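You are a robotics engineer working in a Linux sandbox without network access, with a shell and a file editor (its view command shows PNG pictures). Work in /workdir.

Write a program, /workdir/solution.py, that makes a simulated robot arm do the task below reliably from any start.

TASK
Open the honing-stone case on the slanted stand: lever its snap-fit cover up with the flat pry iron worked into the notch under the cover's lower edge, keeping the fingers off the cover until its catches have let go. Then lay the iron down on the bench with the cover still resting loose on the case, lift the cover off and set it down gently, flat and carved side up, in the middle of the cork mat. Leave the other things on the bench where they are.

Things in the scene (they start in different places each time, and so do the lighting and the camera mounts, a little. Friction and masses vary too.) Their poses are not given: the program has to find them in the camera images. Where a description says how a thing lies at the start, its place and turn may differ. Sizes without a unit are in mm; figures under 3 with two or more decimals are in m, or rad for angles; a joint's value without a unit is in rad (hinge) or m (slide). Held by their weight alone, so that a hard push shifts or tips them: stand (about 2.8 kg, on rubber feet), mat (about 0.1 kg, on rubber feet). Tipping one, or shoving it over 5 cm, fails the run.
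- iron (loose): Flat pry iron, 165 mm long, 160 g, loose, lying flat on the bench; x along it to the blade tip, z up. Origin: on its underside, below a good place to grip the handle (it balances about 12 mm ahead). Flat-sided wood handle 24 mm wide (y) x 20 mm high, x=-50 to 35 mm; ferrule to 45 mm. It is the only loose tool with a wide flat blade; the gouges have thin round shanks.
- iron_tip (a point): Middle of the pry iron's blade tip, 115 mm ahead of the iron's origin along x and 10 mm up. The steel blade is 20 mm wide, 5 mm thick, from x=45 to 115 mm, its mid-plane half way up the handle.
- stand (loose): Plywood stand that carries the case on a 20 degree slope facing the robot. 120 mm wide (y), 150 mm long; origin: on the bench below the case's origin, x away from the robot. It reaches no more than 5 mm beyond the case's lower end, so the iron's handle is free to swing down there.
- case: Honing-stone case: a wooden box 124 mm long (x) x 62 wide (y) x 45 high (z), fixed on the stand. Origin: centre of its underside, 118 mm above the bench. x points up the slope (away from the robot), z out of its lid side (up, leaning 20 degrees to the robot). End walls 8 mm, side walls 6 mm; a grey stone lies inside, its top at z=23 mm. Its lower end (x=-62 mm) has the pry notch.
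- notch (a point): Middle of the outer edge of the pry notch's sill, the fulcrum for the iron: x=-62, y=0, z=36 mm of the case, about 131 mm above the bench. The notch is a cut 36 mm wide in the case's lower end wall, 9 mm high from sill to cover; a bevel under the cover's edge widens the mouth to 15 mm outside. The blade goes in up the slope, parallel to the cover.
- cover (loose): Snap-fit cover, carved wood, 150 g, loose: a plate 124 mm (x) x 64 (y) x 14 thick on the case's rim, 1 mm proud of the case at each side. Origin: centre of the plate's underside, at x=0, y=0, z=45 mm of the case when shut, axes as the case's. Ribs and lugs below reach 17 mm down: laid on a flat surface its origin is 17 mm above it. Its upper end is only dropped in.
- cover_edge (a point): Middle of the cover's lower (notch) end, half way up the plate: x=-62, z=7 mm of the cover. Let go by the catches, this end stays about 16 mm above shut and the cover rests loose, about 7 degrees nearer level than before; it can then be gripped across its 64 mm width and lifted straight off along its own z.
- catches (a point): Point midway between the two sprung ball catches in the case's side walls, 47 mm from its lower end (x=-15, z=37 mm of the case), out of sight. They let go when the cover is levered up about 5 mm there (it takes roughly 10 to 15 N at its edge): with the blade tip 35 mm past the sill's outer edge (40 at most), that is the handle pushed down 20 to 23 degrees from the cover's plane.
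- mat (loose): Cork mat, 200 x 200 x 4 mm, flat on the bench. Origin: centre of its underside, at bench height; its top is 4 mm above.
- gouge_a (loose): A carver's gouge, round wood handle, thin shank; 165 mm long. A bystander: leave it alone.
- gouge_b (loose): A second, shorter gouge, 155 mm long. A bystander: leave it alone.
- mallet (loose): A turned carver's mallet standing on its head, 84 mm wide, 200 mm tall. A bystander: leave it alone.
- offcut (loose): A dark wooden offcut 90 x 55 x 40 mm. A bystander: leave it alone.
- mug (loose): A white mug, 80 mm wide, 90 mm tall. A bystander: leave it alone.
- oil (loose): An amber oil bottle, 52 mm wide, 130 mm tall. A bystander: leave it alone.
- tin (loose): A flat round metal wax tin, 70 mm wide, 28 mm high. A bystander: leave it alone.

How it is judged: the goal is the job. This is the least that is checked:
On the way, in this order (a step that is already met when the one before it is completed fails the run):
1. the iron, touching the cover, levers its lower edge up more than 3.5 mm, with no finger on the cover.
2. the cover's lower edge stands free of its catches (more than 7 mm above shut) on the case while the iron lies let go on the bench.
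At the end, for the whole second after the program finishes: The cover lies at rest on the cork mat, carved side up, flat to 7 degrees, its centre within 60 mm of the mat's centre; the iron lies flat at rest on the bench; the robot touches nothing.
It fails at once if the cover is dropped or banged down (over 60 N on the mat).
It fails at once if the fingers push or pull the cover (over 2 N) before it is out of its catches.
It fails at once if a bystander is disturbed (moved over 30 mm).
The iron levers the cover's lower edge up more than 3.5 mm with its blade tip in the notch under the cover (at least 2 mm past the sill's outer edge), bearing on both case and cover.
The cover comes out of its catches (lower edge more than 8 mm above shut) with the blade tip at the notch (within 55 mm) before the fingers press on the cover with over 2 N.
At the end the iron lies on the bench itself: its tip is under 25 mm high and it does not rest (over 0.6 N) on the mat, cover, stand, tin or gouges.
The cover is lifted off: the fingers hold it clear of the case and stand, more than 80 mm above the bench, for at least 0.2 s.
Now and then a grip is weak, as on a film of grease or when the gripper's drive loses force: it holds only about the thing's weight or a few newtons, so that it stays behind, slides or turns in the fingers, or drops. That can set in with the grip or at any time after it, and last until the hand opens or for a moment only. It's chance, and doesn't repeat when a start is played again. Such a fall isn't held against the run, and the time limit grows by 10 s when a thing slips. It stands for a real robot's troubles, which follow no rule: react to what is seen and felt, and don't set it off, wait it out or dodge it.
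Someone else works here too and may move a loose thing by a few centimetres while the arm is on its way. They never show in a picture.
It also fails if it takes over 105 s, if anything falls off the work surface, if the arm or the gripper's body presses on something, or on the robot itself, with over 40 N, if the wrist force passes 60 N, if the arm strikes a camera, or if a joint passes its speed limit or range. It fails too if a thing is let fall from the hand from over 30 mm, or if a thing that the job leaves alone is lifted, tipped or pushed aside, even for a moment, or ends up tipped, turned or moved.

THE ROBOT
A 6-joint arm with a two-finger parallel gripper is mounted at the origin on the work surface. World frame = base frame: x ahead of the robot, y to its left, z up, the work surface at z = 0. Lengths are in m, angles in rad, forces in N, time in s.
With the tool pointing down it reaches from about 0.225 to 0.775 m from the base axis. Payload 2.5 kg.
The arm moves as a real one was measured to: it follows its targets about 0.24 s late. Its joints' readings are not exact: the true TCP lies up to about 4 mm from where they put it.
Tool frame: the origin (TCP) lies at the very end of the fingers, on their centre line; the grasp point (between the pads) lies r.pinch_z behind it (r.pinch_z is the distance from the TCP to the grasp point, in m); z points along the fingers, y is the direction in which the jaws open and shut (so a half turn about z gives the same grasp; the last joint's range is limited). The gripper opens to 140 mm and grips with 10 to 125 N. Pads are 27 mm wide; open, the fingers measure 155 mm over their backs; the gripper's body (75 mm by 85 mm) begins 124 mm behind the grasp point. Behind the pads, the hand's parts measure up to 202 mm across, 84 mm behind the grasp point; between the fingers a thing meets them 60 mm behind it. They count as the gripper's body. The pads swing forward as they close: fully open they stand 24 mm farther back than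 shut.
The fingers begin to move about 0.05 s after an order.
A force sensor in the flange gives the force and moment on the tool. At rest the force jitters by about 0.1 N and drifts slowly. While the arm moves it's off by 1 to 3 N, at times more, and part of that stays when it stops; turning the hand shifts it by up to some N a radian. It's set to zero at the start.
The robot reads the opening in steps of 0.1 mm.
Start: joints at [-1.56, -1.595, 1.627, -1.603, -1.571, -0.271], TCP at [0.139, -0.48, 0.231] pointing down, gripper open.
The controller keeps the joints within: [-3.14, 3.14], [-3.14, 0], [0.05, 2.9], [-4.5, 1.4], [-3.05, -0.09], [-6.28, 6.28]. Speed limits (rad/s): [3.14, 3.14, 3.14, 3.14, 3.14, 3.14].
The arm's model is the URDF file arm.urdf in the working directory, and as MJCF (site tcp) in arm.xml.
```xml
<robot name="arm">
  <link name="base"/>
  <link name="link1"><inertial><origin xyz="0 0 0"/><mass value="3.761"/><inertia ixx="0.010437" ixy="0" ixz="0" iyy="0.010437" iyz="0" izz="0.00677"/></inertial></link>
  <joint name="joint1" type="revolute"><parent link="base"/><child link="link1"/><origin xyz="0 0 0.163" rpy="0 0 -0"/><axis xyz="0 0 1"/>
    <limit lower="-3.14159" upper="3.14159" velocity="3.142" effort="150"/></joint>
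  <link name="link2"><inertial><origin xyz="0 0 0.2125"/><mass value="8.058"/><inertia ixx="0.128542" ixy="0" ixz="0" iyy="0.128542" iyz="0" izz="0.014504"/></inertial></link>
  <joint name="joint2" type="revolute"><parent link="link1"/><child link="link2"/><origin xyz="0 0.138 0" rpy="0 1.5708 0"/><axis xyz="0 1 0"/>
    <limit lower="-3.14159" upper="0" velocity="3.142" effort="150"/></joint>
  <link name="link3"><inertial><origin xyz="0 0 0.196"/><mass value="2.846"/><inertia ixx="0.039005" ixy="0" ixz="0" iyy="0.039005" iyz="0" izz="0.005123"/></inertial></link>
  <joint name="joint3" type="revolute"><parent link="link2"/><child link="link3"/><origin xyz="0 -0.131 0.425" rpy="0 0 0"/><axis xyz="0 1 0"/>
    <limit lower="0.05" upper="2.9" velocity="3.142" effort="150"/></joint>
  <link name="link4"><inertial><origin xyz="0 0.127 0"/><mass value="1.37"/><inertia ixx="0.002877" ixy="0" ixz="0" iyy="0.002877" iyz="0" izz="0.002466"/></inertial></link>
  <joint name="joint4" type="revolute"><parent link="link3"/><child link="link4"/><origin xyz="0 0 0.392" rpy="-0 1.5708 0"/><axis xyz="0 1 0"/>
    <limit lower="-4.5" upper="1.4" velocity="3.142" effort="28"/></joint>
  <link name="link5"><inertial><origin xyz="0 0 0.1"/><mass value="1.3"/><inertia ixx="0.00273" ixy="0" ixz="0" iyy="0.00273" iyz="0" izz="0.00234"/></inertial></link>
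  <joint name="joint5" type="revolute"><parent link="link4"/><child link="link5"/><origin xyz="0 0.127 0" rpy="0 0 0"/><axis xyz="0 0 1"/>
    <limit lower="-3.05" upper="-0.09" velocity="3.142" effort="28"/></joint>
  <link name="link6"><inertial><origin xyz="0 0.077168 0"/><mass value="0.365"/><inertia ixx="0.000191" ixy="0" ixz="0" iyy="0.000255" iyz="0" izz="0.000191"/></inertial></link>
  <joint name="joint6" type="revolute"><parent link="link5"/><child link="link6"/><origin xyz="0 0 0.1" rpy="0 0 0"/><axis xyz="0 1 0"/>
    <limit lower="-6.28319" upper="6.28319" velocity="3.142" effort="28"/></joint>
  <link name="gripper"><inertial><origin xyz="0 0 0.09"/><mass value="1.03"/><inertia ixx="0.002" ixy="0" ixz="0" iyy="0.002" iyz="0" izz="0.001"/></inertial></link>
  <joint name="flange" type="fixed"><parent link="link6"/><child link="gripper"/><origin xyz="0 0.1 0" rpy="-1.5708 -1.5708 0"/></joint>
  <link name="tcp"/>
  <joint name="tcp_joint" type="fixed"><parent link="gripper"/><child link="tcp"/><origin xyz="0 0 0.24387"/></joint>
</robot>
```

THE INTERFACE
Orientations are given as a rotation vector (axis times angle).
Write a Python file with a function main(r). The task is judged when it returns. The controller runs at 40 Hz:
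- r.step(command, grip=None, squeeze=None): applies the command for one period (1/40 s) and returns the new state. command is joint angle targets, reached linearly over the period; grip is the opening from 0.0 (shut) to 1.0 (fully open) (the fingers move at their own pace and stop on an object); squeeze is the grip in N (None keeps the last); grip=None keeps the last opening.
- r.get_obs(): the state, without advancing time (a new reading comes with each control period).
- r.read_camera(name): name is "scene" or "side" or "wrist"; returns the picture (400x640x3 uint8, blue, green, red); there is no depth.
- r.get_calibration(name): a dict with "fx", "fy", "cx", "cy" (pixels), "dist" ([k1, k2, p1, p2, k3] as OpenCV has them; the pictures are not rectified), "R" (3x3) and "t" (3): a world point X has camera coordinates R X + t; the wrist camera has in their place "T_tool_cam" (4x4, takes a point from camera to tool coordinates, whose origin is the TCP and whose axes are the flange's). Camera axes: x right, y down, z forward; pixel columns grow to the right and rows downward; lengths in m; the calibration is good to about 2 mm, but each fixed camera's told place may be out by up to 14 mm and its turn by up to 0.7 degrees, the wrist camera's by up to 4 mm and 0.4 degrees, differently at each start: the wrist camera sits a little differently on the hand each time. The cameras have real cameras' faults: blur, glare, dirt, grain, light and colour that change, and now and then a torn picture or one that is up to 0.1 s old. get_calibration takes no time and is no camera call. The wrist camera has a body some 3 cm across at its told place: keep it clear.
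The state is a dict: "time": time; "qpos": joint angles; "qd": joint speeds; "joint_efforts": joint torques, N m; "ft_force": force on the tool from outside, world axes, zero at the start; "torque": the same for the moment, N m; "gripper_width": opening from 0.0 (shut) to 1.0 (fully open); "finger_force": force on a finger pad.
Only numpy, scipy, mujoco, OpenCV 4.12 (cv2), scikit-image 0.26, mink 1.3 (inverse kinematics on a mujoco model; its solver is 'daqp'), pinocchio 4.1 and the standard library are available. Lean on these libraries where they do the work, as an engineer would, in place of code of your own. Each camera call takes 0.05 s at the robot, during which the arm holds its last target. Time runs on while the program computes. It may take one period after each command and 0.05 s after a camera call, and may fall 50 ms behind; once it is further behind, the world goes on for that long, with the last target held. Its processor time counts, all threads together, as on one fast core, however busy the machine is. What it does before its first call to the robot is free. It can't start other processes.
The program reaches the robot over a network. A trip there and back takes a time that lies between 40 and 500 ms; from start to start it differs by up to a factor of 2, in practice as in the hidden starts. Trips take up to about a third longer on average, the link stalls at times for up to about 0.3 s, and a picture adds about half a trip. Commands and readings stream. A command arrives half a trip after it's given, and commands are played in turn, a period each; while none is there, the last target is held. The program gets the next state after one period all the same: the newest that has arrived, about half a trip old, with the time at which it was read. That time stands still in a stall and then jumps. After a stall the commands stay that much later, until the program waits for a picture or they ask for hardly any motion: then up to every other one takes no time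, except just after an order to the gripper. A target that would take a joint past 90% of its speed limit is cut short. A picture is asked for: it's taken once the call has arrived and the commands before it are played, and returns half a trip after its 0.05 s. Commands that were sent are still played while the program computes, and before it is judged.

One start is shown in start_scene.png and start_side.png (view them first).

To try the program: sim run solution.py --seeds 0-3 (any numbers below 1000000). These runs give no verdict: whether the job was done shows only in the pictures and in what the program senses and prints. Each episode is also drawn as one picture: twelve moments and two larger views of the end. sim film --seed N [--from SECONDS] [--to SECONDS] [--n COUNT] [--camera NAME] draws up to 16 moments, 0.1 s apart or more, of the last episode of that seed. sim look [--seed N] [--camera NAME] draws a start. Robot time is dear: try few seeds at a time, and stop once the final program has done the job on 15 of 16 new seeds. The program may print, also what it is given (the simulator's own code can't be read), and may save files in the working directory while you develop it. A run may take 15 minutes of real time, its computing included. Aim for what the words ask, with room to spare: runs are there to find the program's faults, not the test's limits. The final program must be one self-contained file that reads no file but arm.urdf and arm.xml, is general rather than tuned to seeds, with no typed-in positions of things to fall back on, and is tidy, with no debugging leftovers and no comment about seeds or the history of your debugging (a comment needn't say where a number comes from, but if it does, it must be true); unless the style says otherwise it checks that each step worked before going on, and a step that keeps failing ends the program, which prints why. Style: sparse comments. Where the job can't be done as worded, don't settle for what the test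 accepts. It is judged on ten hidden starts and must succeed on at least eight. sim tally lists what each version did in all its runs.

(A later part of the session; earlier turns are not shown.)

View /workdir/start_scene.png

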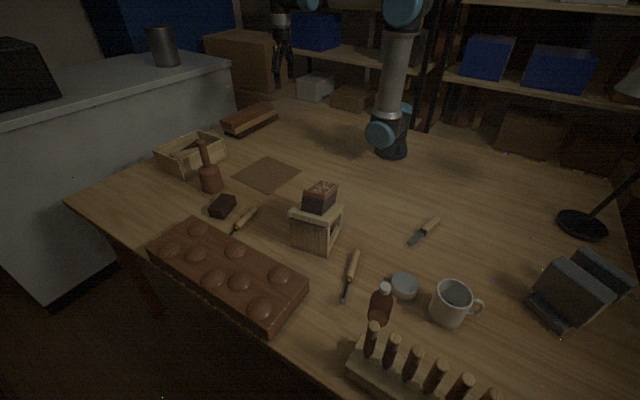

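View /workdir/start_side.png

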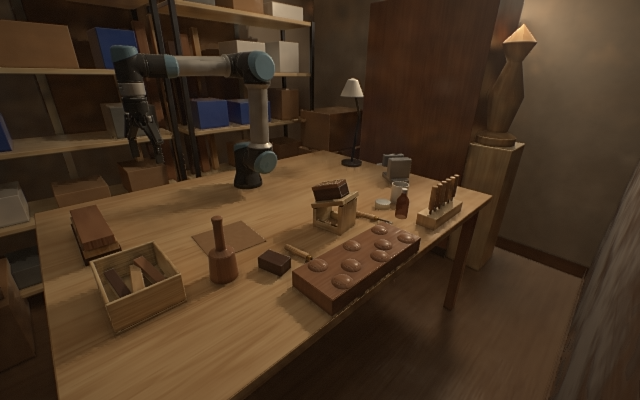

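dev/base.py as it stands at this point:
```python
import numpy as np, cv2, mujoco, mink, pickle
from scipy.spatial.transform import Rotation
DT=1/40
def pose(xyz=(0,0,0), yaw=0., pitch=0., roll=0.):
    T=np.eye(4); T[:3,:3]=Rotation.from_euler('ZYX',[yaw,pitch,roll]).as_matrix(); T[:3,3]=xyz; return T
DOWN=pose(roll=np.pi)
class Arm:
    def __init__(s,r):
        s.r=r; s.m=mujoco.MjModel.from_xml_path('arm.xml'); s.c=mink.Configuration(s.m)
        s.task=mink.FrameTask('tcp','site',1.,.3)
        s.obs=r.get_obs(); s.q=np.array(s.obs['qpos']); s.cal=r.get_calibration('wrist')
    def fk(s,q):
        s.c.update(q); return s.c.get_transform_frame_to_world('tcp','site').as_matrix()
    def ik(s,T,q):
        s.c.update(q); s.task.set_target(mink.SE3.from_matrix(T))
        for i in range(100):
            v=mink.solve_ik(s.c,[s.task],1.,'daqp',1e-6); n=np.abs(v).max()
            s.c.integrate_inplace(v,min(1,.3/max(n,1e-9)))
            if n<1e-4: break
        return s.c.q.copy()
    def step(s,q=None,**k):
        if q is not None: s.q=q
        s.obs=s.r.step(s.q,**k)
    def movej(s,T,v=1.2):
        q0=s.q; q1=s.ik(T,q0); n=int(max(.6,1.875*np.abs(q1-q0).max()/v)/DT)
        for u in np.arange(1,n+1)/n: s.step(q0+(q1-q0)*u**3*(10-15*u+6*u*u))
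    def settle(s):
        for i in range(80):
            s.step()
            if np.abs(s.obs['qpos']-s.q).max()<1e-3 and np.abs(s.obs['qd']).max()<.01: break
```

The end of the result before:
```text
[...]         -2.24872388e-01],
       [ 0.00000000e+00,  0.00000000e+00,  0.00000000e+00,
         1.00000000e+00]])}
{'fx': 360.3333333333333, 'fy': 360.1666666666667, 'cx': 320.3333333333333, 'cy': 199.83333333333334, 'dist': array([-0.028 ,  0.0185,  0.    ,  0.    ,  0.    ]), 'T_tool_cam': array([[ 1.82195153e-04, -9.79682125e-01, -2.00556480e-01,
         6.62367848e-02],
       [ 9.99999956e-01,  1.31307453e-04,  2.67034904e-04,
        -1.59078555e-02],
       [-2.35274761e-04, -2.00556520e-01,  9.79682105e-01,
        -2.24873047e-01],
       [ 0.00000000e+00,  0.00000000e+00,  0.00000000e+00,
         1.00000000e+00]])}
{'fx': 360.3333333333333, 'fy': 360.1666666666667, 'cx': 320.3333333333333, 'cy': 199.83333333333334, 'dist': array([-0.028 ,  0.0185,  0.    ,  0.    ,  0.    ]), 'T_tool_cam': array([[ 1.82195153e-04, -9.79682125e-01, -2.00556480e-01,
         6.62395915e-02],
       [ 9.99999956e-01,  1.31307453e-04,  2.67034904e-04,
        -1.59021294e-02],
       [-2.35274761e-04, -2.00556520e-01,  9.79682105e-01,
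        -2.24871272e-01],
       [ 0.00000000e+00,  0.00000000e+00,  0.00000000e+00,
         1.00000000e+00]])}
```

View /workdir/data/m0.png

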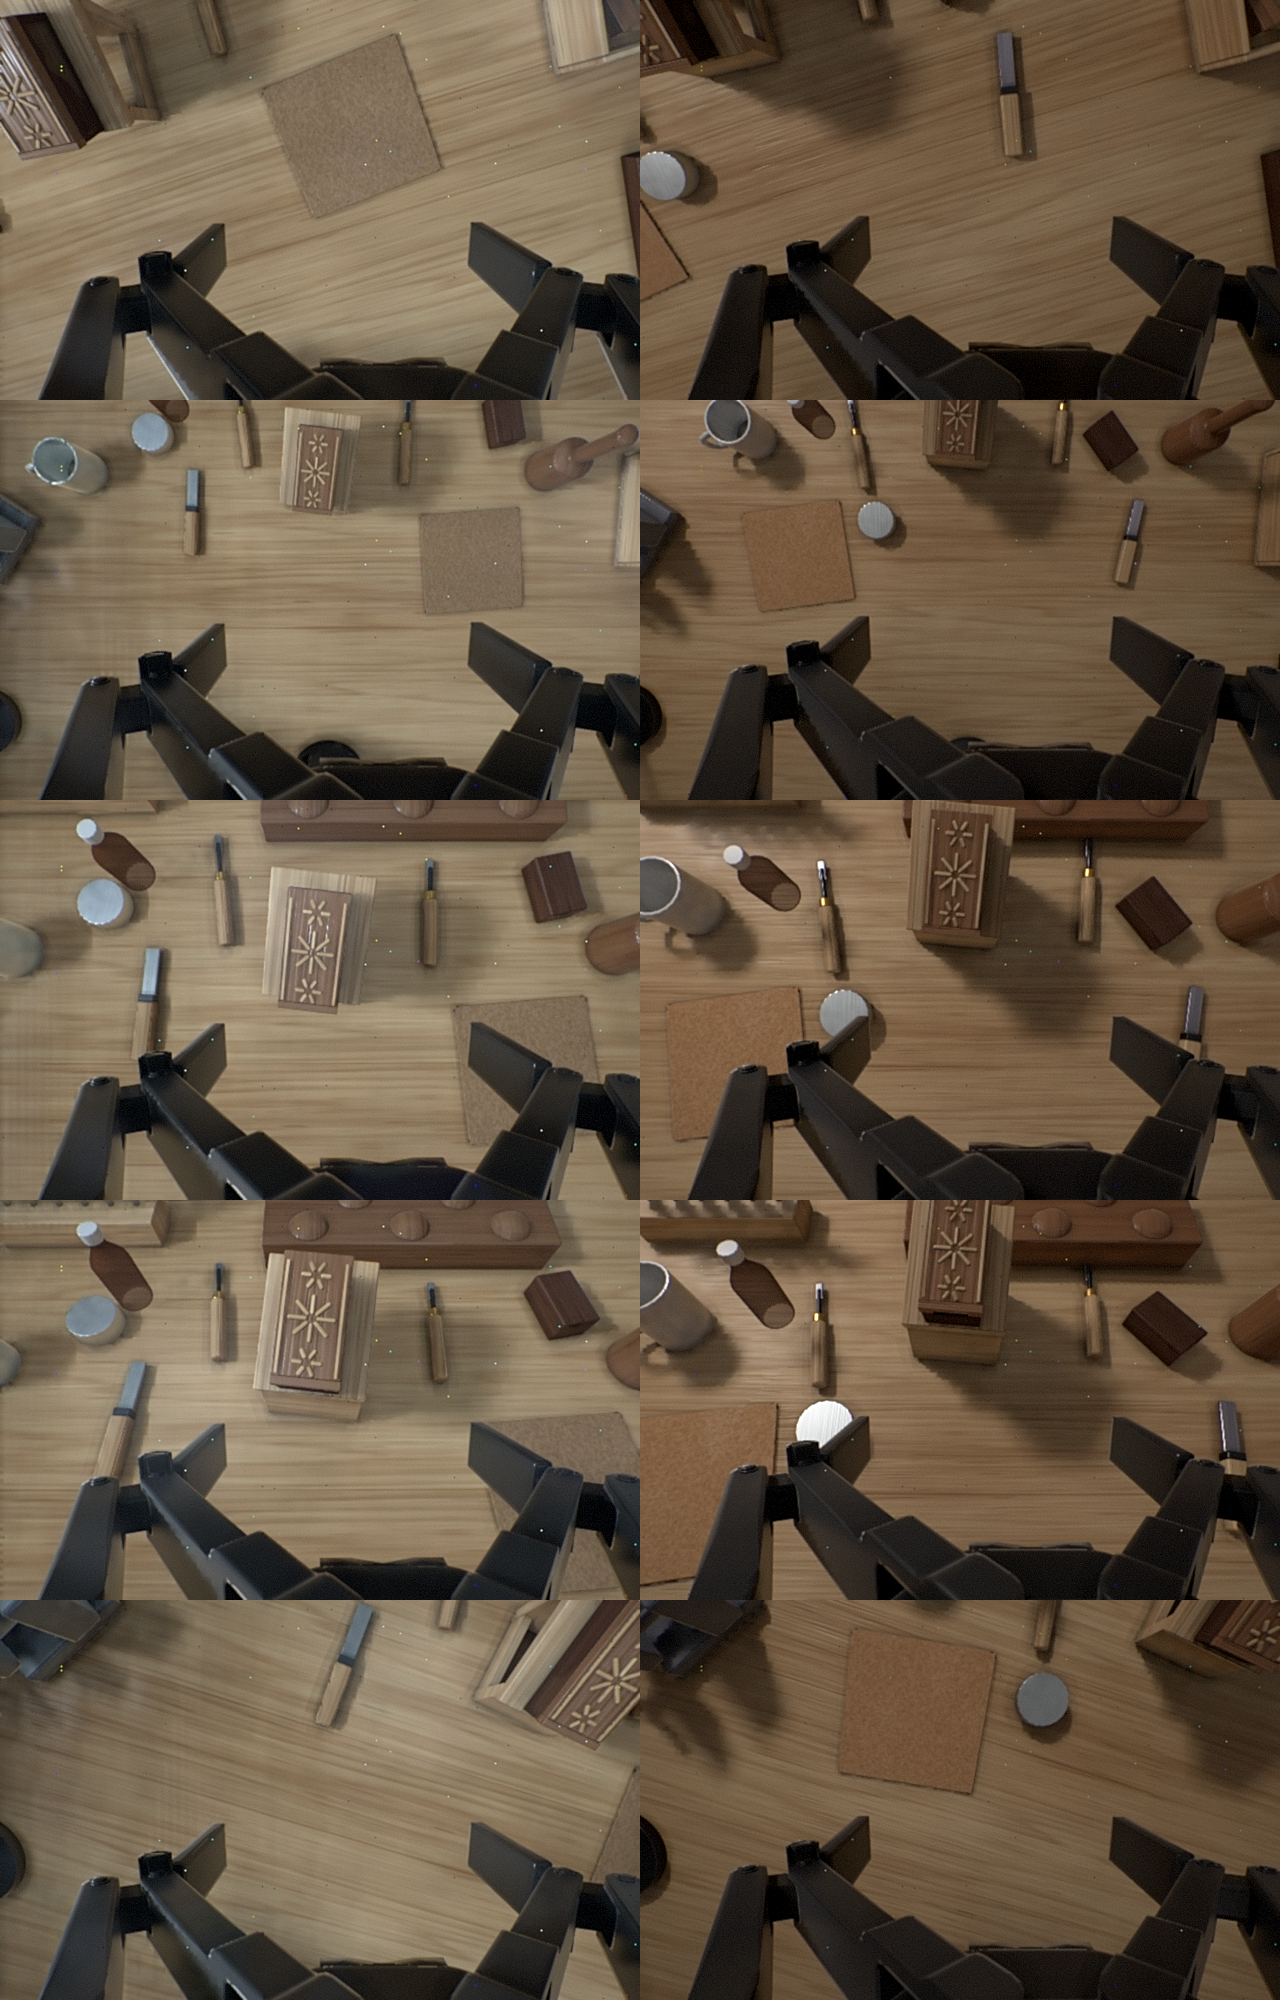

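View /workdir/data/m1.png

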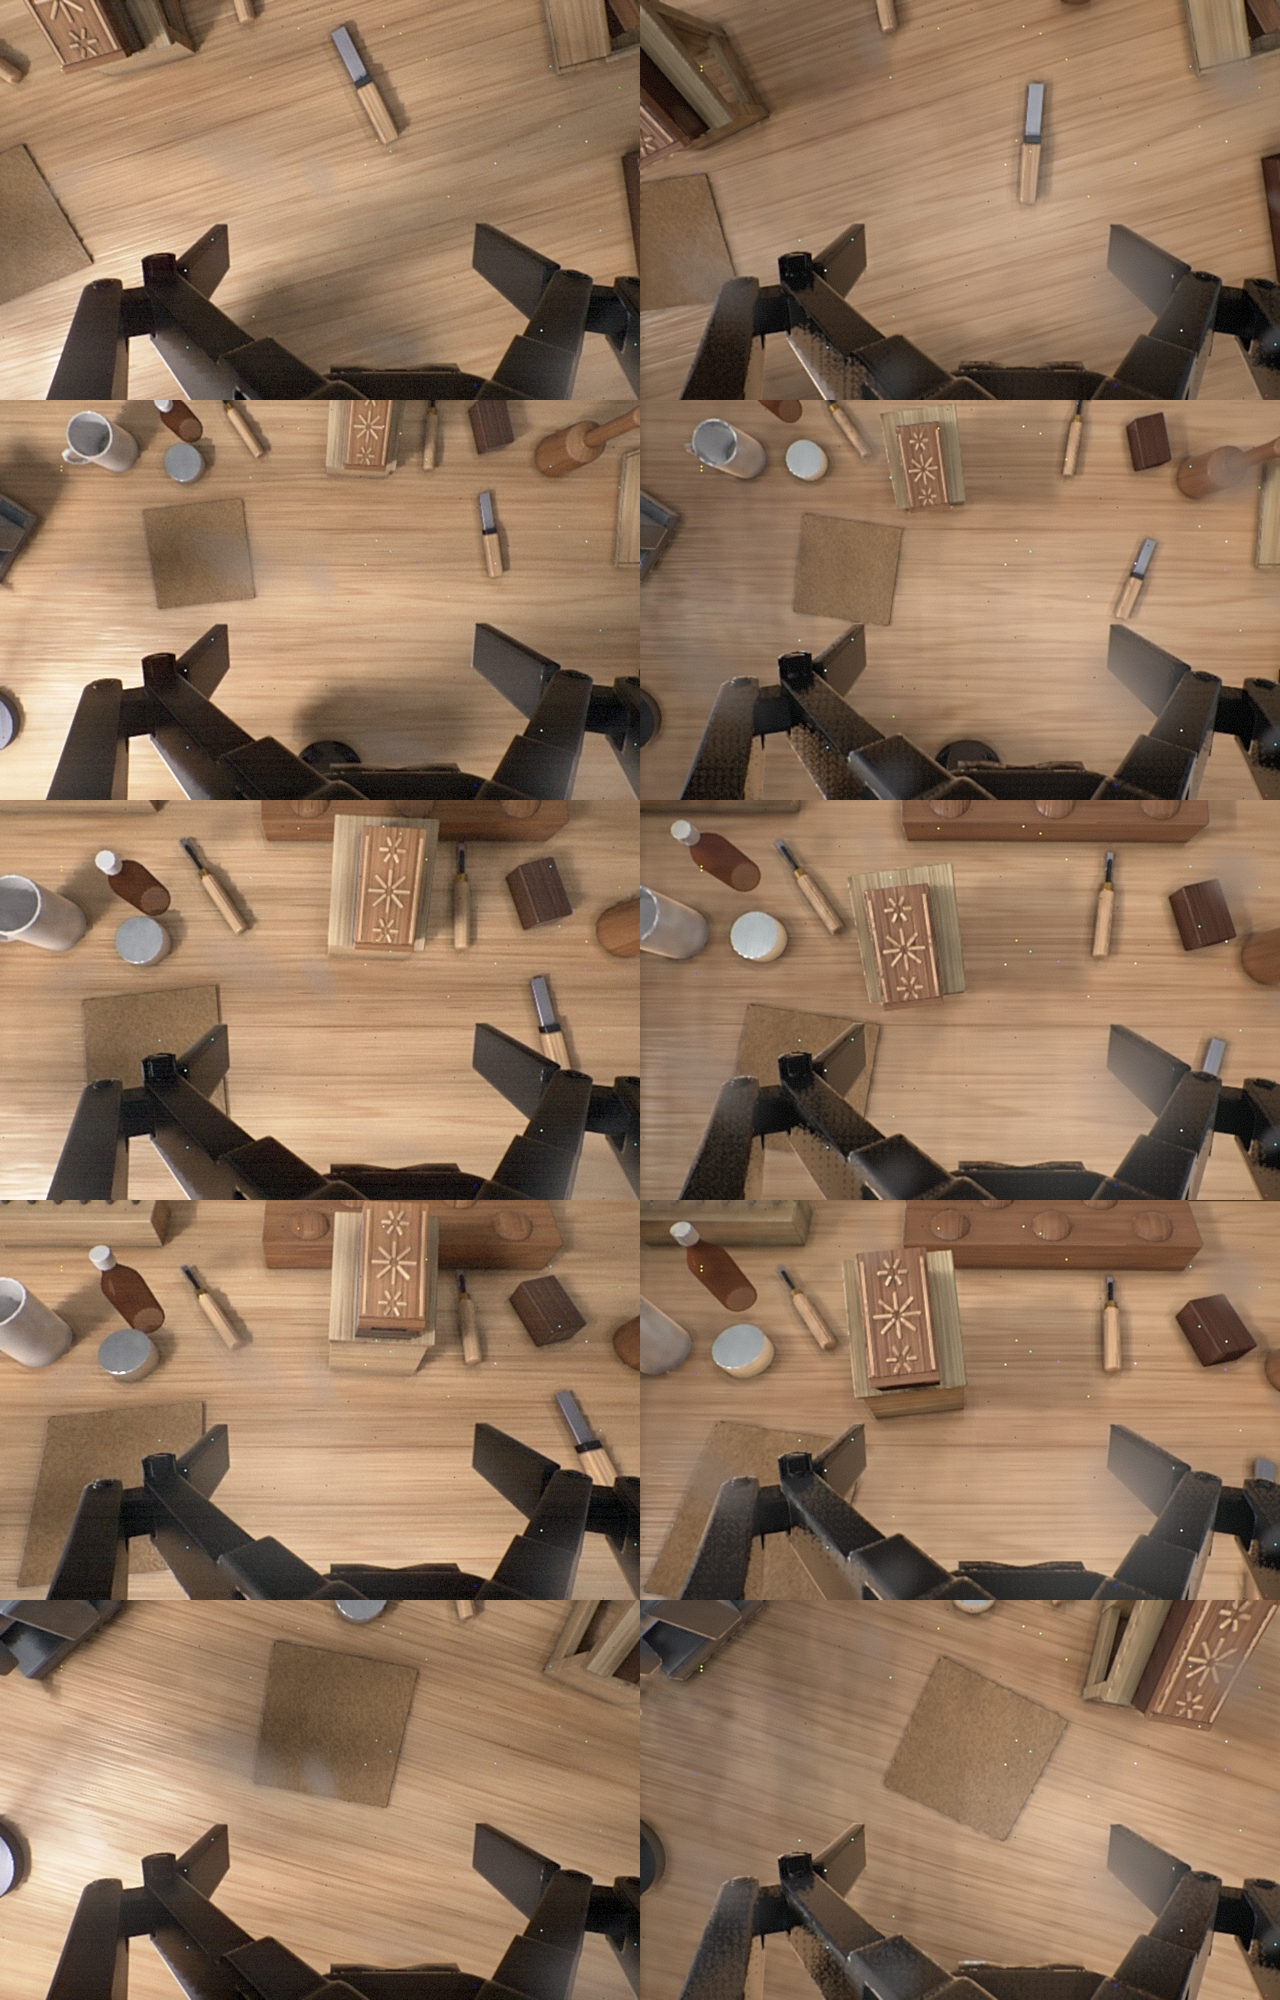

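```bash
cd /workdir && cat > dev/vis.py <<'E'
import numpy as np, cv2, glob, pickle, sys
sys.path.insert(0,'dev')
from base import pose, DOWN
def load(p='data/c_*.pkl'): return [pickle.load(open(f,'rb')) for f in sorted(glob.glob(p))]
class View:
    def __init__(s,im,T,cal):
        s.im=im; s.T=T; s.cal=cal; s.cam=T@cal['T_tool_cam']; s.inv=np.linalg.inv(s.cam)
    def project(s,P):
        c=s.cal; p=P@s.inv[:3,:3].T+s.inv[:3,3]; x=p[...,:2]/p[...,2:]; r2=(x*x).sum(-1,keepdims=True)
        return x*(1+c['dist'][0]*r2+c['dist'][1]*r2*r2)*[c['fx'],c['fy']]+[c['cx'],c['cy']]
    def ray(s,uv):
        c=s.cal;K=np.array([[c['fx'],0,c['cx']],[0,c['fy'],c['cy']],[0,0,1]])
        x=cv2.undistortPoints(np.array(uv,float).reshape(1,1,2),K,c['dist']).ravel()
        return s.cam[:3,:3]@[*x,1]
    def at(s,uv,z):
        d=s.ray(uv); return s.cam[:3,3]+d*(z-s.cam[2,3])/d[2]
    def rect(s,T,xs,ys):
        X,Y=np.meshgrid(xs,ys,indexing='ij'); P=X[...,None]*T[:3,0]+Y[...,None]*T[:3,1]+T[:3,3]
        return cv2.remap(s.im,s.project(P).astype('f4'),None,cv2.INTER_CUBIC)
E
cat > dev/t1.py <<'E'
from vis import *
D=load(); outs=[]
pts={0:((312,118),(316,74),(307,160)),2:((393,62),(395,19),(392,102)),3:((255,115),(250,72),(261,158))}
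for k,p in pts.items():
    d=D[k]; v=d['views'][3]; V=View(v['im'],v['T'],d['cal'])
    z=.118+.059*np.cos(.349)
    c=V.at(p[0],z); a=V.at(p[1],z+.038*.342); b=V.at(p[2],z-.038*.342); yaw=np.arctan2(*(a-b)[[1,0]]); print(c,yaw,np.linalg.norm(a-b))
    for i in (2,3):
        v=d['views'][i]; V=View(v['im'],v['T'],d['cal'])
        outs.append(V.rect(pose(c,yaw,-.349),np.arange(.09,-.09,-.00025),np.arange(.04,-.04,-.00025)))
cv2.imwrite('data/m.png',np.hstack(outs))
E
python3 dev/t1.py
```

View /workdir/data/m.png

```text
[0.58087096 0.02331511 0.17344319] -0.10622271301930812 0.07939676479007578
[ 0.64655712 -0.05484944  0.17344319] -0.05791701794900675 0.08479782820308354
[0.58419434 0.07481855 0.17344319] 0.14627001817585922 0.08012867359157448
```

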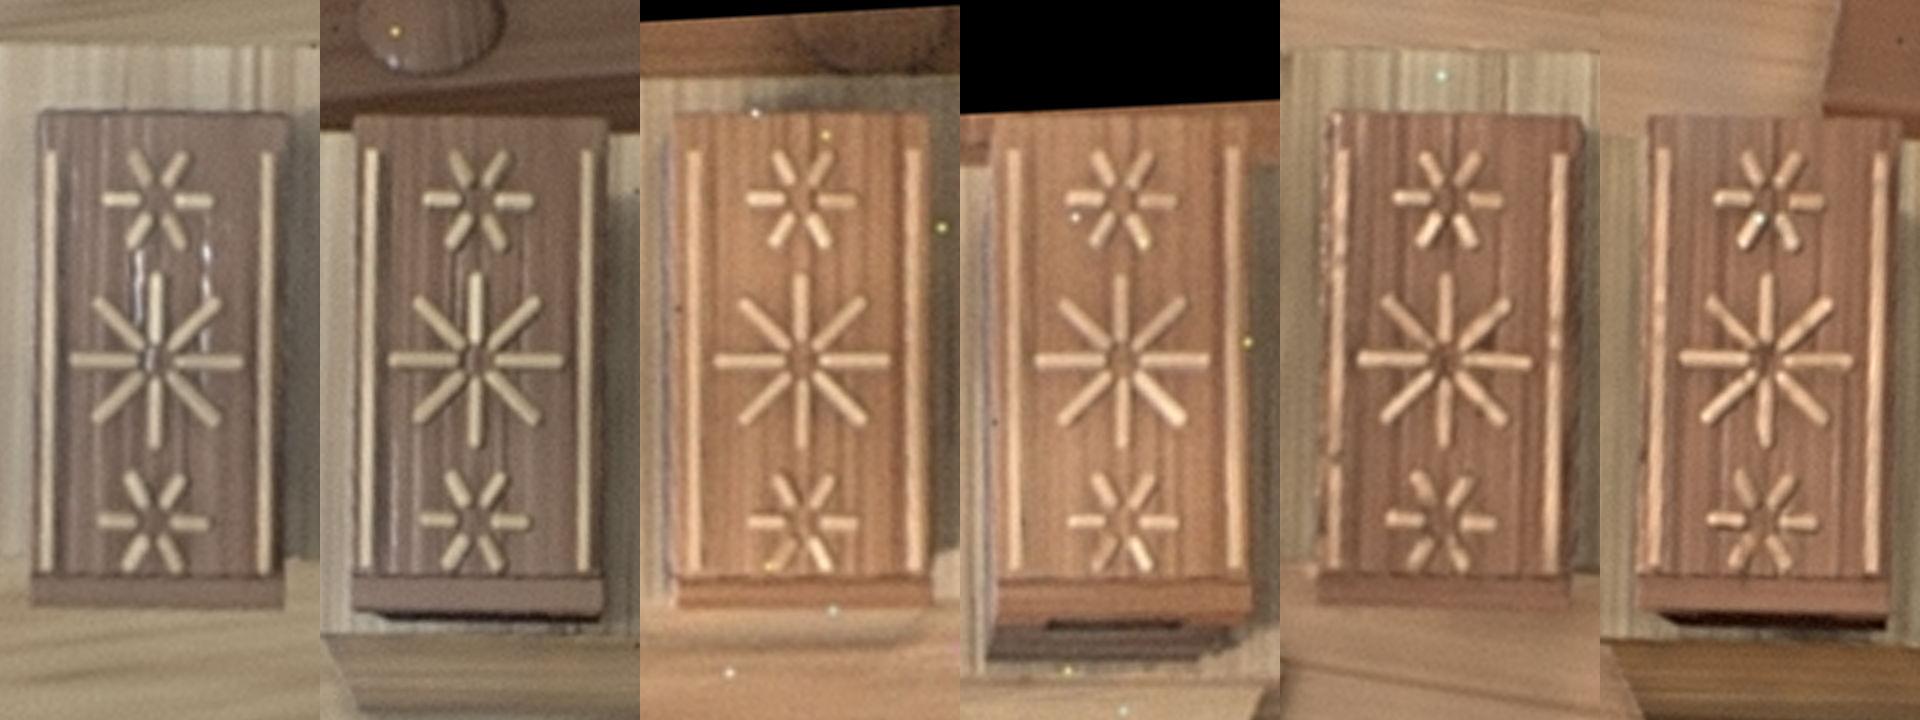

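```bash
cd /workdir && cat > dev/t2.py <<'E'
from vis import *
D=load(); outs=[]
pts={0:(4,(362,5),(323,122)),1:(0,(365,32),(375,154)),2:(0,(339,27),(390,140)),3:(0,(397,83),(387,203))}
for k,(i,a,b) in pts.items():
    d=D[k]; v=d['views'][i]; V=View(v['im'],v['T'],d['cal'])
    a=V.at(a,.0125); b=V.at(b,.02); yaw=np.arctan2(*(a-b)[[1,0]]); print(a,yaw,np.linalg.norm(a-b))
    im=V.rect(pose(a,yaw),np.arange(.02,-.19,-.0003),np.arange(.03,-.03,-.0003)); f=im.astype('f4')
    g=(f[...,0]-f[...,2])/(f[...,0]+f[...,2]+10)
    outs+= [im,cv2.cvtColor(np.clip(200+g*350,0,255).astype('u1'),cv2.COLOR_GRAY2BGR)]
cv2.imwrite('data/m.png',np.hstack(outs))
E
python3 dev/t2.py
```

View /workdir/data/m.png

```text
[0.62456986 0.26863655 0.0125    ] -0.0261835212956341 0.15968928955187217
[ 0.56820162 -0.33784724  0.0125    ] -0.19634807605760016 0.16246016265471971
[ 0.58436435 -0.30652121  0.0125    ] 0.15063608104580045 0.16486726771824145
[ 0.49251086 -0.36171431  0.0125    ] -0.3546679999511627 0.16650200007970908
```

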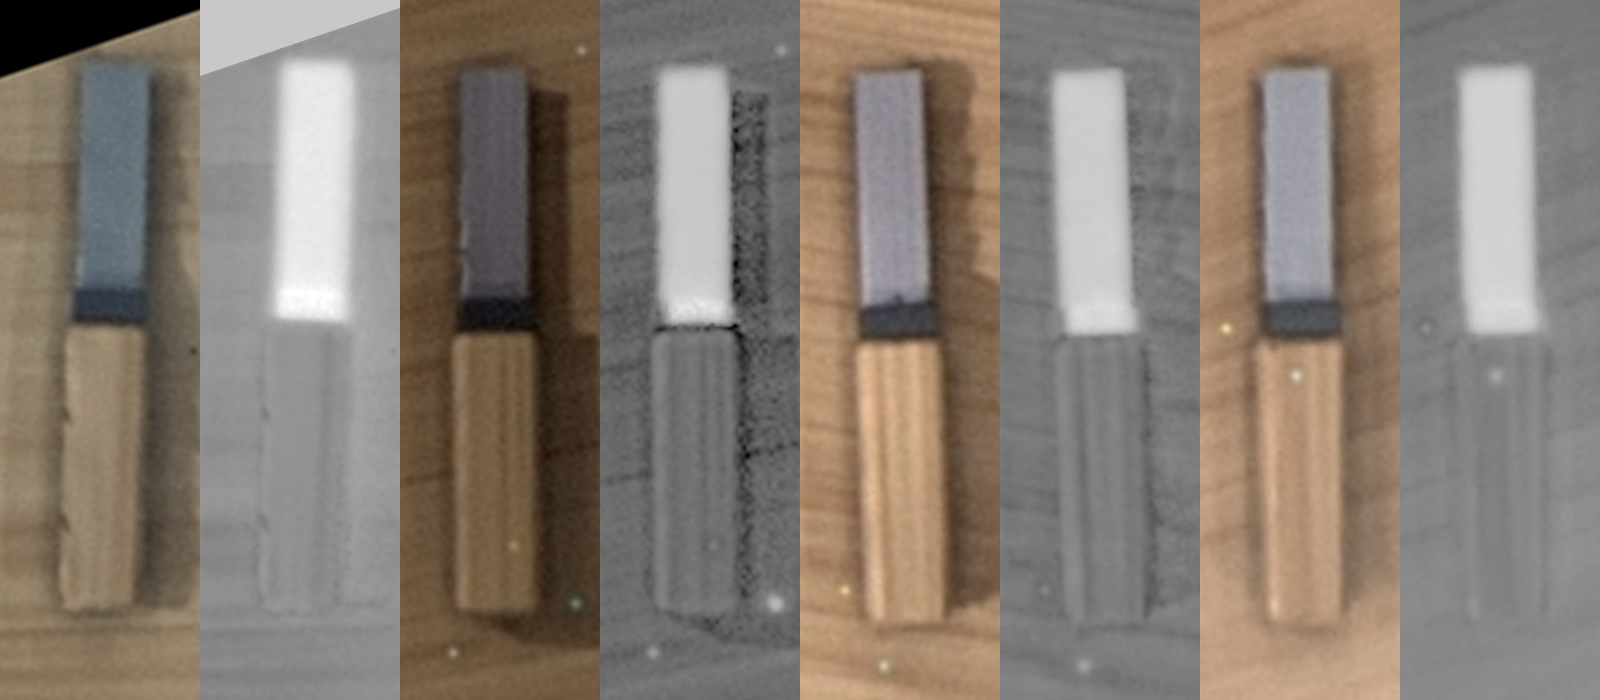

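```bash
cd /workdir && cat > dev/percep.py <<'E'
import cv2
import mink
import mujoco
import numpy as np
from numpy.linalg import inv, norm
from scipy.ndimage import gaussian_filter1d
from scipy.optimize import least_squares
from scipy.spatial.transform import Rotation

cv2.setNumThreads(1)

DT = 1 / 40
MM = 1e-3
DEG = np.pi / 180
SLOPE = 20 * DEG
CARVING_Z = 15 * MM


def pose(xyz=(0, 0, 0), yaw=0.0, pitch=0.0, roll=0.0):
    """Rigid transform; a positive pitch raises the x axis."""
    T = np.eye(4)
    T[:3, :3] = Rotation.from_euler("ZYX", [yaw, -pitch, roll]).as_matrix()
    T[:3, 3] = xyz
    return T


def shift(x=0.0, y=0.0, z=0.0):
    T = np.eye(4)
    T[:3, 3] = x, y, z
    return T


def angles(T):
    yaw, pitch, roll = Rotation.from_matrix(T[:3, :3]).as_euler("ZYX")
    return np.array([yaw, -pitch, roll])


def apply(T, points):
    return np.asarray(points) @ T[:3, :3].T + T[:3, 3]


class Picture:
    """An undistorted picture with the pose it was taken from."""

    def __init__(self, image, K, camera):
        self.eye = camera[:3, 3]
        self.P = K @ inv(camera)[:3]
        self.colour = image.astype(np.float32)
        blue, _, red = cv2.split(self.colour)
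        self.light = np.log(cv2.cvtColor(self.colour, cv2.COLOR_BGR2GRAY) + 10)
        self.steel = (blue - red) / (blue + red + 10)

    def project(self, points):
        p = apply(self.P, points)
        return p[..., :2] / p[..., 2:]

    def sample(self, channel, points):
        return cv2.remap(channel, self.project(points).astype(np.float32), None, cv2.INTER_LINEAR,
                         borderMode=cv2.BORDER_REPLICATE)

    def shows(self, points):
        u, v = np.moveaxis(self.project(points), -1, 0)
        return (u > 2) & (u < self.light.shape[1] - 3) & (v > 2) & (v < self.light.shape[0] - 3)

    def at_height(self, point, z):
        """The place at height z on the line of sight through a point."""
        ray = point - self.eye
        return self.eye + ray * (z - self.eye[2]) / ray[2]

    def plan(self, channel, frame, half, cell):
        """Square view straight onto a frame's xy plane: columns run along x, rows along y."""
        n = int(half / cell)
        grid = np.array([[cell, 0, -n * cell], [0, cell, -n * cell], [0, 0, 0], [0, 0, 1]])
        return cv2.warpPerspective(channel, self.P @ frame @ grid, (2 * n + 1, 2 * n + 1),
                                   flags=cv2.INTER_LINEAR | cv2.WARP_INVERSE_MAP, borderMode=cv2.BORDER_REPLICATE)


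def search(picture, channel, scorer, centre, half, cell, yaws, pitch=0.0, count=3):
    """The best few distinct (score, pose) of a flat pattern at the height of centre."""
    hits = []
    for yaw in yaws:
        frame = pose(centre, yaw, pitch)
        score = scorer(picture.plan(channel, frame, half, cell))
        for _ in range(count):
            _, best, _, spot = cv2.minMaxLoc(score)
            cv2.circle(score, spot, int(0.03 / cell), -1, -1)
            xy = (np.array(spot) - (np.array(score.shape[::-1]) - 1) / 2) * cell
            hits.append((best, picture.at_height(apply(frame, [*xy, 0]), centre[2]), yaw))
    distinct = []
    for score, point, yaw in sorted(hits, key=lambda hit: -hit[0]):
        if len(distinct) < count and all(norm(point - T[:3, 3]) > 0.03 for _, T in distinct):
            distinct.append((score, pose(point, yaw, pitch)))
    return distinct


class Lines:
    """Line segments of a thing, fitted to a picture as bright ridges or as edges bright on their left."""

    def __init__(self, segments, channel, ridge):
        self.channel, self.ridge = channel, ridge
        points, along, index = [], [], []
        for i, (a, b) in enumerate(np.array(segments, float) * MM):
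            n = max(2, round(norm(b - a) / (6 * MM)))
            points += [a + (b - a) * (k + 0.5) / n for k in range(n)]
            along += [(b - a) / norm(b - a)] * n
            index += [i] * n
        self.points, self.along, self.index = np.array(points), np.array(along), np.array(index)
        self.across = np.cross([0, 0, 1], self.along)

    def measure(self, picture, T, reach):
        """Pixels at which the lines are seen within reach of where pose T puts them, and their contrast."""
        step = 0.25 * MM
        offsets = np.arange(-reach - 3 * MM, reach + 3.1 * MM, step)
        rays = self.points[:, None] + offsets[:, None] * self.across[:, None]
        channel = getattr(picture, self.channel)
        profile = np.mean([picture.sample(channel, apply(T, rays + d * MM * self.along[:, None]))
                           for d in (-1.5, 0, 1.5)], axis=0)
        if self.ridge:
            response = -60 * gaussian_filter1d(profile - profile.mean(1, keepdims=True), 5, order=2, mode="nearest")
        else:
            response = 10 * gaussian_filter1d(profile, 3, order=1, mode="nearest")
        rows = np.arange(len(response))
        k = response[:, 12:-12].argmax(1) + 12
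        a, b, c = (response[rows, k + d] for d in (-1, 0, 1))
        offset = offsets[k] + step * np.clip(0.5 * (c - a) / np.maximum(2 * b - a - c, 1e-9), -1, 1)
        seen = apply(T, self.points + offset[:, None] * self.across)
        return picture.project(seen), b * picture.shows(seen)

    def fit(self, picture, T, free, reaches=(5 * MM, 2.5 * MM, 2 * MM)):
        """Refine the parts of pose T named in free; also returns the share of the lines that was found."""
        state = np.r_[T[:3, 3], angles(T)]
        free = ["x y z yaw pitch roll".split().index(name) for name in free.split()]

        def placed(values):
            state[free] = values
            return pose(state[:3], *state[3:])

        for reach in reaches:
            seen, contrast = self.measure(picture, T, reach)
            strong = contrast > max(0.3 * np.median(contrast), 0.02)
            tangent = picture.project(apply(T, self.points + MM * self.along)) - picture.project(apply(T, self.points))
            normal = tangent[:, ::-1] * [1, -1] / (tangent ** 2).sum(1, keepdims=True)

            def misses(values):
                return strong * ((picture.project(apply(placed(values), self.points)) - seen) * normal).sum(1)

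            result = least_squares(misses, state[free], loss="soft_l1", f_scale=0.4, x_scale="jac",
                                   ftol=1e-3, max_nfev=12)
            T = placed(result.x)
        return T, np.mean(strong & (np.abs(result.fun) < 0.8))


def carving_segments():
    """The cover's carving in mm: a rosette of eight spokes, two of six, and a bead along each side."""
    segments = [((-52, y, 0), (52, y, 0)) for y in (-27, 27)]
    for x, spokes, first, length in ((0, 8, 0, 21), (-40, 6, 30, 13), (40, 6, 30, 13)):
        for angle in (first + np.arange(spokes) * 360 / spokes) * DEG:
            segments.append([(x + r * np.cos(angle), r * np.sin(angle), 0) for r in (5, length)])
    return segments


def carving_template(cell):
    image = np.zeros((481, 881), np.float32)
    for segment in carving_segments():
        a, b = (np.round(np.array(segment)[:, :2] * 8).astype(int) + [440, 240]).tolist()
        cv2.line(image, a, b, 1, 24)
    size = [2 * round(n / 16 * MM / cell) + 1 for n in image.shape[::-1]]
    return cv2.GaussianBlur(cv2.resize(image, size, interpolation=cv2.INTER_AREA), (0, 0), 0.6)


def steel_template(cell):
    """Blade and ferrule, 80 x 20 mm, with wood all round."""
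    y, x = np.ogrid[-round(0.024 / cell):round(0.024 / cell) + 1, -round(0.052 / cell):round(0.052 / cell) + 1]
    return (np.clip((0.040 - abs(x) * cell) / cell + 0.5, 0, 1)
            * np.clip((0.0105 - abs(y) * cell) / cell + 0.5, 0, 1)).astype(np.float32)


def matcher(template):
    return lambda plan: cv2.matchTemplate(plan, template, cv2.TM_CCOEFF_NORMED)


CARVING = Lines(carving_segments(), "light", ridge=True)
STEEL = Lines([((50, -10, 11.5), (112, -10, 11.5)), ((112, 10, 11.5), (50, 10, 11.5)),
               ((115, -8, 12.5), (115, 8, 12.5)), ((35, 8, 20), (35, -8, 20))], "steel", ridge=False)


def find_cover(picture, centre, half, yaws, pitch, free):
    """Pose of the cover, its carving being within half of centre, or None."""
    cell = 1.5 * MM
    for _, T in search(picture, picture.light, matcher(carving_template(cell)), centre, half + 0.06, cell, yaws, pitch):
        T, share = CARVING.fit(picture, T, free, (4 * MM, 3 * MM, 2 * MM))
        print('cover',round(_,2),round(share,2),T[:3,3].round(4),(angles(T)/DEG).round(1))
        if share > 0.65:
            return T @ shift(z=-CARVING_Z)
    return None


def find_iron(picture, centre, half, yaws, pitch=0.0):
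    """Pose of the iron, the middle of its steel being within half of centre, or None."""
    cell = 2.5 * MM
    for score, T in search(picture, picture.steel, matcher(steel_template(cell)), centre, half + 0.06, cell, yaws, pitch, 5):
        strip = np.array([[(x, y, 4) for y in (-5, 0, 5)] for x in (33, 35, 37, 45, 50, 55)]) * MM
        steps = []
        for way in (1, -1):
            light = picture.sample(picture.light, apply(T, strip * [-way, 1, 1]))
            steps.append(light[3:].mean() - light[:3].mean())
        if steps[1] > steps[0]:
            T = T @ pose(yaw=np.pi)
        T, share = STEEL.fit(picture, T @ shift(x=-75 * MM, z=-14 * MM), "x y yaw")
        print('iron',round(score,2),round(share,2),np.round(steps,2),T[:3,3].round(4),(angles(T)/DEG).round(1))
        if score > 0.6 and share > 0.7 and max(steps) > 0.2:
            return T
    return None


def find_mat(picture, centre, half):
    """Pose of the mat's top: the 200 mm square whose four sides all show."""
    cell = 2.5 * MM
    n = round(0.1 / cell)
    logs = np.log(cv2.GaussianBlur(picture.colour, (0, 0), 0.8) + 10)
    channels = cv2.transform(logs, np.array([[0.2, 0.5, 0.3], [0, -3, 3], [-2, 2, 0]]))

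    def scorer(plan):
        sides = []
        for image in (plan, cv2.transpose(plan)):
            slope = np.clip(cv2.Sobel(image, -1, 1, 0, scale=0.25), -0.12, 0.12)
            mean = cv2.blur(slope, (1, 2 * n - 5))
            edge = cv2.dilate(cv2.sqrt(cv2.transform(mean * mean, np.ones((1, 3)))), np.ones((1, 3)))
            sides.append(edge[n:-n, :-2 * n] * edge[n:-n, 2 * n:])
        return (sides[0] * sides[1].T) ** 0.25

    hits = search(picture, channels, scorer, centre, half + 0.1, cell, np.arange(-45, 45, 3) * DEG, count=2)
    print('mat',[(round(s,3),T[:2,3].round(3),round(angles(T)[0]/DEG)) for s,T in hits])
    return hits[0][1]
E
cat > dev/t3.py <<'E'
import sys,glob,pickle,time; sys.path.insert(0,'dev')
from percep import *
for f in sorted(glob.glob('data/c_*.pkl')):
    d=pickle.load(open(f,'rb')); c=d['cal']; K=np.array([[c['fx'],0,c['cx']],[0,c['fy'],c['cy']],[0,0,1]])
    print(f)
    for v in d['views']:
        p=Picture(cv2.undistort(v['im'],K,c['dist']),K,v['T']@c['T_tool_cam']); t=time.process_time()
        print(' ',v['tag'])
        if v['tag'] in('high','mid','low'):
            T=find_cover(p,(.62,0,.174),.15,np.arange(-30,31,5)*DEG,SLOPE,'x y z yaw' if v['tag']!='low' else 'x y z yaw pitch'); print('   t',time.process_time()-t);t=time.process_time()
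        if v['tag'] in('high','left','right'):
            find_iron(p,(.5,0,.014),.45,np.arange(-90,90,10)*DEG);print('   t',time.process_time()-t);t=time.process_time()
            find_mat(p,(.45,0,.004),.4);print('   t',time.process_time()-t)
E
python3 dev/t3.py
```

```text
data/c_217320511_41907.pkl
  right
iron 0.79 0.27 [-0.    0.31] [0.1219 0.0602 0.    ] [-113.   -0.    0.]
iron 0.75 0.0 [-0.01 -0.24] [0.0107 0.1249 0.    ] [-20.  -0.   0.]
iron 0.75 0.0 [0. 0.] [-0.0335  0.0691  0.    ] [-20.  -0.   0.]
iron 0.74 0.0 [-0.23 -0.01] [0.6533 0.2712 0.    ] [-88.6  -0.    0. ]
iron 0.74 0.0 [-0.03  0.  ] [0.1243 0.0862 0.    ] [160.  -0.   0.]
   t 0.1799122689999999
mat [(0.11, array([ 0.447, -0.284]), 6), (0.071, array([0.223, 0.17 ]), -42)]
   t 0.5394935780000001
  high
cover 0.77 0.99 [0.5801 0.0237 0.1736] [-6.6 20.  -0. ]
   t 0.07679052599999991
iron 0.91 0.15 [ 0.65 -0.06] [0.5111 0.2699 0.    ] [-3.4 -0.   0. ]
iron 0.78 0.0 [-0.25  0.  ] [0.5    0.1125 0.    ] [90. -0.  0.]
iron 0.74 0.15 [ 0.96 -0.21] [ 0.0414 -0.0893  0.    ] [81.1 -0.   0. ]
iron 0.73 0.0 [-0.02 -0.01] [0.5    0.0725 0.    ] [90. -0.  0.]
iron 0.72 0.0 [-0. -0.] [ 0.145  -0.1725  0.    ] [-90.  -0.   0.]
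   t 0.16508261199999996
mat [(0.095, array([ 0.448, -0.289]), 6), (0.095, array([ 0.633, -0.032]), -6)]
   t 0.6587792700000001
  mid
cover 0.6 0.99 [0.5804 0.0243 0.1751] [-6.7 20.   0. ]
   t 0.08777758999999996
  low
cover 0.64 1.0 [0.5808 0.0244 0.1739] [-6.8 20.3 -0. ]
   t 0.08479595099999981
  left
iron 0.95 0.27 [0.71 0.16] [0.5119 0.2698 0.    ] [-3.2 -0.   0. ]
iron 0.75 0.0 [ 0. -0.] [0.5025 0.255  0.    ] [-90.  -0.   0.]
iron 0.73 0.0 [-0.03 -0.02] [ 1.71300000e-01 -2.84924146e+07  0.00000000e+00] [119.6  -0.    0. ]
iron 0.7 0.0 [-0.05  0.  ] [0.6902 0.4473 0.    ] [-170.   -0.    0.]
iron 0.69 0.04 [-0.1   0.66] [0.0431 0.3254 0.    ] [-137.7   -0.     0. ]
   t 0.3468325110000001
mat [(0.079, array([ 0.332, -0.093]), 0), (0.077, array([0.532, 0.148]), 0)]
   t 0.9658454839999995
data/c_217320584_36630.pkl
  right
iron 0.95 0.27 [1.16 0.05] [ 0.4566 -0.3148  0.    ] [-10.5  -0.    0. ]
iron 0.76 0.0 [-0.07 -0.01] [ 0.6834 -0.4715  0.    ] [170.  -0.   0.]
iron 0.74 0.0 [-0.01  0.01] [ 0.8007 -0.4973  0.    ] [170.  -0.   0.]
iron 0.74 0.0 [-0.01  0.01] [ 0.8446 -0.5076  0.    ] [170.  -0.   0.]
iron 0.74 0.0 [-0.01  0.01] [ 0.7568 -0.487   0.    ] [170.  -0.   0.]
   t 0.16795245800000025
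mat [(0.071, array([0.358, 0.125]), 0), (0.064, array([0.56 , 0.065]), 0)]
   t 0.7078162599999995
  high
cover 0.45 0.66 [0.6641 0.0203 0.1734] [-5.6 20.  -0. ]
   t 0.10852085899999953
iron 0.92 0.08 [0.92 0.1 ] [ 0.4558 -0.3137  0.    ] [-10.7  -0.    0. ]
iron 0.78 0.0 [-0.19 -0.14] [ 1.23350000e+00 -2.15151577e+06  0.00000000e+00] [-42.9  -0.    0. ]
iron 0.73 0.0 [-0.82 -0.01] [6.58000000e-01 7.16811707e+06 0.00000000e+00] [-6.5 -0.   0. ]
iron 0.67 0.08 [-0.01 -0.01] [0.8236 0.1589 0.    ] [142.  -0.   0.]
iron 0.67 0.0 [-0.   -0.01] [ 2.63100000e-01 -1.69518634e+04  0.00000000e+00] [-77.9  -0.    0. ]
   t 0.2721346959999993
mat [(0.142, array([0.457, 0.34 ]), 9), (0.073, array([ 0.655, -0.098]), 0)]
   t 0.8207184189999994
  mid
cover 0.47 0.98 [0.6638 0.0214 0.1751] [-5.7 20.  -0. ]
   t 0.12885296199999985
  low
cover 0.49 0.89 [0.6629 0.0213 0.1759] [-5.6 19.3 -0. ]
   t 0.13547165999999944
  left
iron 0.76 0.0 [-0.36 -0.04] [  0.6014 -83.9597   0.    ] [90.3 -0.   0. ]
iron 0.66 0.0 [-0.03  0.03] [ 0.1917 -0.191   0.    ] [-146.5   -0.     0. ]
iron 0.66 0.0 [-0. -0.] [ 2.62500000e-01 -9.46848128e+05  0.00000000e+00] [137.1  -0.    0. ]
iron 0.66 0.0 [-0.02  0.11] [ 0.1467 -0.0674  0.    ] [-160.   -0.    0.]
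iron 0.64 0.0 [-0.    0.01] [0.275  5.7426 0.    ] [90. -0.  0.]
   t 0.31505837599999964
mat [(0.155, array([0.456, 0.343]), 9), (0.089, array([ 0.273, -0.198]), -6)]
   t 0.9084910830000004
data/c_217323625_44117.pkl
  right
iron 0.98 0.31 [0.88 0.1 ] [ 0.4701 -0.3243  0.    ] [10.7 -0.   0. ]
iron 0.71 0.0 [ 0.06 -0.03] [ 0.0722 -0.3159  0.    ] [60. -0.  0.]
iron 0.71 0.0 [-0.    0.01] [0.8068 0.3459 0.    ] [-110.   -0.    0.]
iron 0.71 0.0 [-0.    0.01] [0.8363 0.4416 0.    ] [-110.   -0.    0.]
iron 0.71 0.0 [-0.    0.01] [0.8216 0.3938 0.    ] [-110.   -0.    0.]
   t 0.2580286049999998
mat [(0.063, array([0.627, 0.081]), 6), (0.063, array([ 0.15 , -0.095]), 0)]
   t 0.7680723039999986
  high
cover 0.52 0.78 [ 0.644  -0.0544  0.1798] [-3.1 20.  -0. ]
   t 0.07297842800000076
iron 0.94 0.12 [1.11 0.08] [ 0.4693 -0.3246  0.    ] [10.4 -0.   0. ]
iron 0.71 0.0 [-0.12 -0.  ] [8.6000000e-01 2.4020341e+03 0.0000000e+00] [-180.   -0.    0.]
iron 0.69 0.0 [ 0.01 -0.  ] [ 0.71 -0.01  0.  ] [ 0. -0.  0.]
iron 0.69 0.0 [-0.05  0.01] [ 0.865  -0.3725  0.    ] [180.  -0.   0.]
iron 0.69 0.0 [-0.01 -0.  ] [-3.80364e+01 -1.31000e-02  0.00000e+00] [177.8  -0.    0. ]
   t 0.1600559490000002
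mat [(0.142, array([0.461, 0.258]), 6), (0.072, array([ 0.61 , -0.202]), 0)]
   t 0.7612100399999999
  mid
cover 0.53 1.0 [ 0.6446 -0.0545  0.1778] [-3.2 20.  -0. ]
   t 0.08938481399999887
  low
cover 0.48 1.0 [ 0.6435 -0.0545  0.1767] [-3.2 19.4 -0. ]
   t 0.0859865940000013
  left
iron 0.75 0.04 [ 0.   -0.11] [-0.0172 -0.0277  0.    ] [ 9.3 -0.   0. ]
iron 0.71 0.0 [-0. -0.] [0.091  0.0054 0.    ] [-160.   -0.    0.]
iron 0.69 0.08 [-0.02  0.29] [0.0455 0.305  0.    ] [-174.9   -0.     0. ]
iron 0.69 0.0 [-0.09  0.03] [0.0003 0.2837 0.    ] [-160.   -0.    0.]
iron 0.68 0.0 [-0.   -0.01] [0.5984 0.3364 0.    ] [20. -0.  0.]
   t 0.3209350129999997
mat [(0.144, array([0.463, 0.255]), 6), (0.091, array([0.511, 0.26 ]), 6)]
   t 1.055187407
data/c_217324106_33809.pkl
  right
iron 0.96 0.31 [ 0.61 -0.06] [ 0.3846 -0.3224  0.    ] [-19.4  -0.    0. ]
iron 0.72 0.0 [-0.02  0.01] [0.1252 0.0885 0.    ] [160.  -0.   0.]
iron 0.72 0.0 [0.   0.09] [0.1303 0.0148 0.    ] [160.  -0.   0.]
iron 0.71 0.0 [ 0.   -0.01] [-0.0393  0.0313  0.    ] [-20.  -0.   0.]
iron 0.7 0.0 [-0.02 -0.22] [0.0232 0.1284 0.    ] [-19.6  -0.    0. ]
   t 0.35386822499999937
mat [(0.065, array([0.439, 0.036]), -6), (0.061, array([ 0.542, -0.072]), 0)]
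   t 0.9696922709999996
  high
cover 0.74 1.0 [0.5837 0.0715 0.1754] [ 7. 20.  0.]
   t 0.14272665000000018
iron 0.94 0.12 [0.85 0.06] [ 0.3829 -0.3237  0.    ] [-19.9  -0.    0. ]
iron 0.72 0.0 [-0.08 -0.02] [8.5760000e-01 2.1490108e+03 0.0000000e+00] [178.6  -0.    0. ]
iron 0.7 0.19 [ 0.67 -0.03] [ 0.0237 -0.0904  0.    ] [65.5 -0.   0. ]
iron 0.7 0.5 [-0.15  0.01] [0.6771 0.0299 0.    ] [-173.1   -0.     0. ]
iron 0.66 0.0 [ 0.03 -0.01] [ 8.74000000e-02 -5.44650565e+06  0.00000000e+00] [-170.3   -0.     0. ]
   t 0.40844709399999957
mat [(0.147, array([0.428, 0.246]), -9), (0.066, array([ 0.62, -0.09]), 0)]
   t 0.9653475099999991
  mid
cover 0.72 0.99 [0.5838 0.0732 0.1761] [ 7. 20.  0.]
   t 0.1265039330000004
  low
cover 0.71 0.99 [0.5836 0.0731 0.1749] [ 6.9 19.8  0. ]
   t 0.12668874000000052
  left
iron 0.73 0.0 [0.01 0.  ] [ 0.4759 -0.1604  0.    ] [-70.  -0.   0.]
iron 0.72 0.0 [-0.  0.] [0.7836 0.215  0.    ] [-160.   -0.    0.]
iron 0.71 0.0 [-0.  0.] [0.8767 0.2515 0.    ] [-160.   -0.    0.]
iron 0.7 0.0 [-0. -0.] [0.8141 0.2261 0.    ] [-160.   -0.    0.]
iron 0.7 0.04 [-0.09  0.  ] [0.7496 0.195  0.    ] [-154.7   -0.     0. ]
   t 0.34526729100000075
mat [(0.14, array([0.428, 0.244]), -9), (0.062, array([ 0.23 , -0.206]), -6)]
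   t 1.0190721590000003
```

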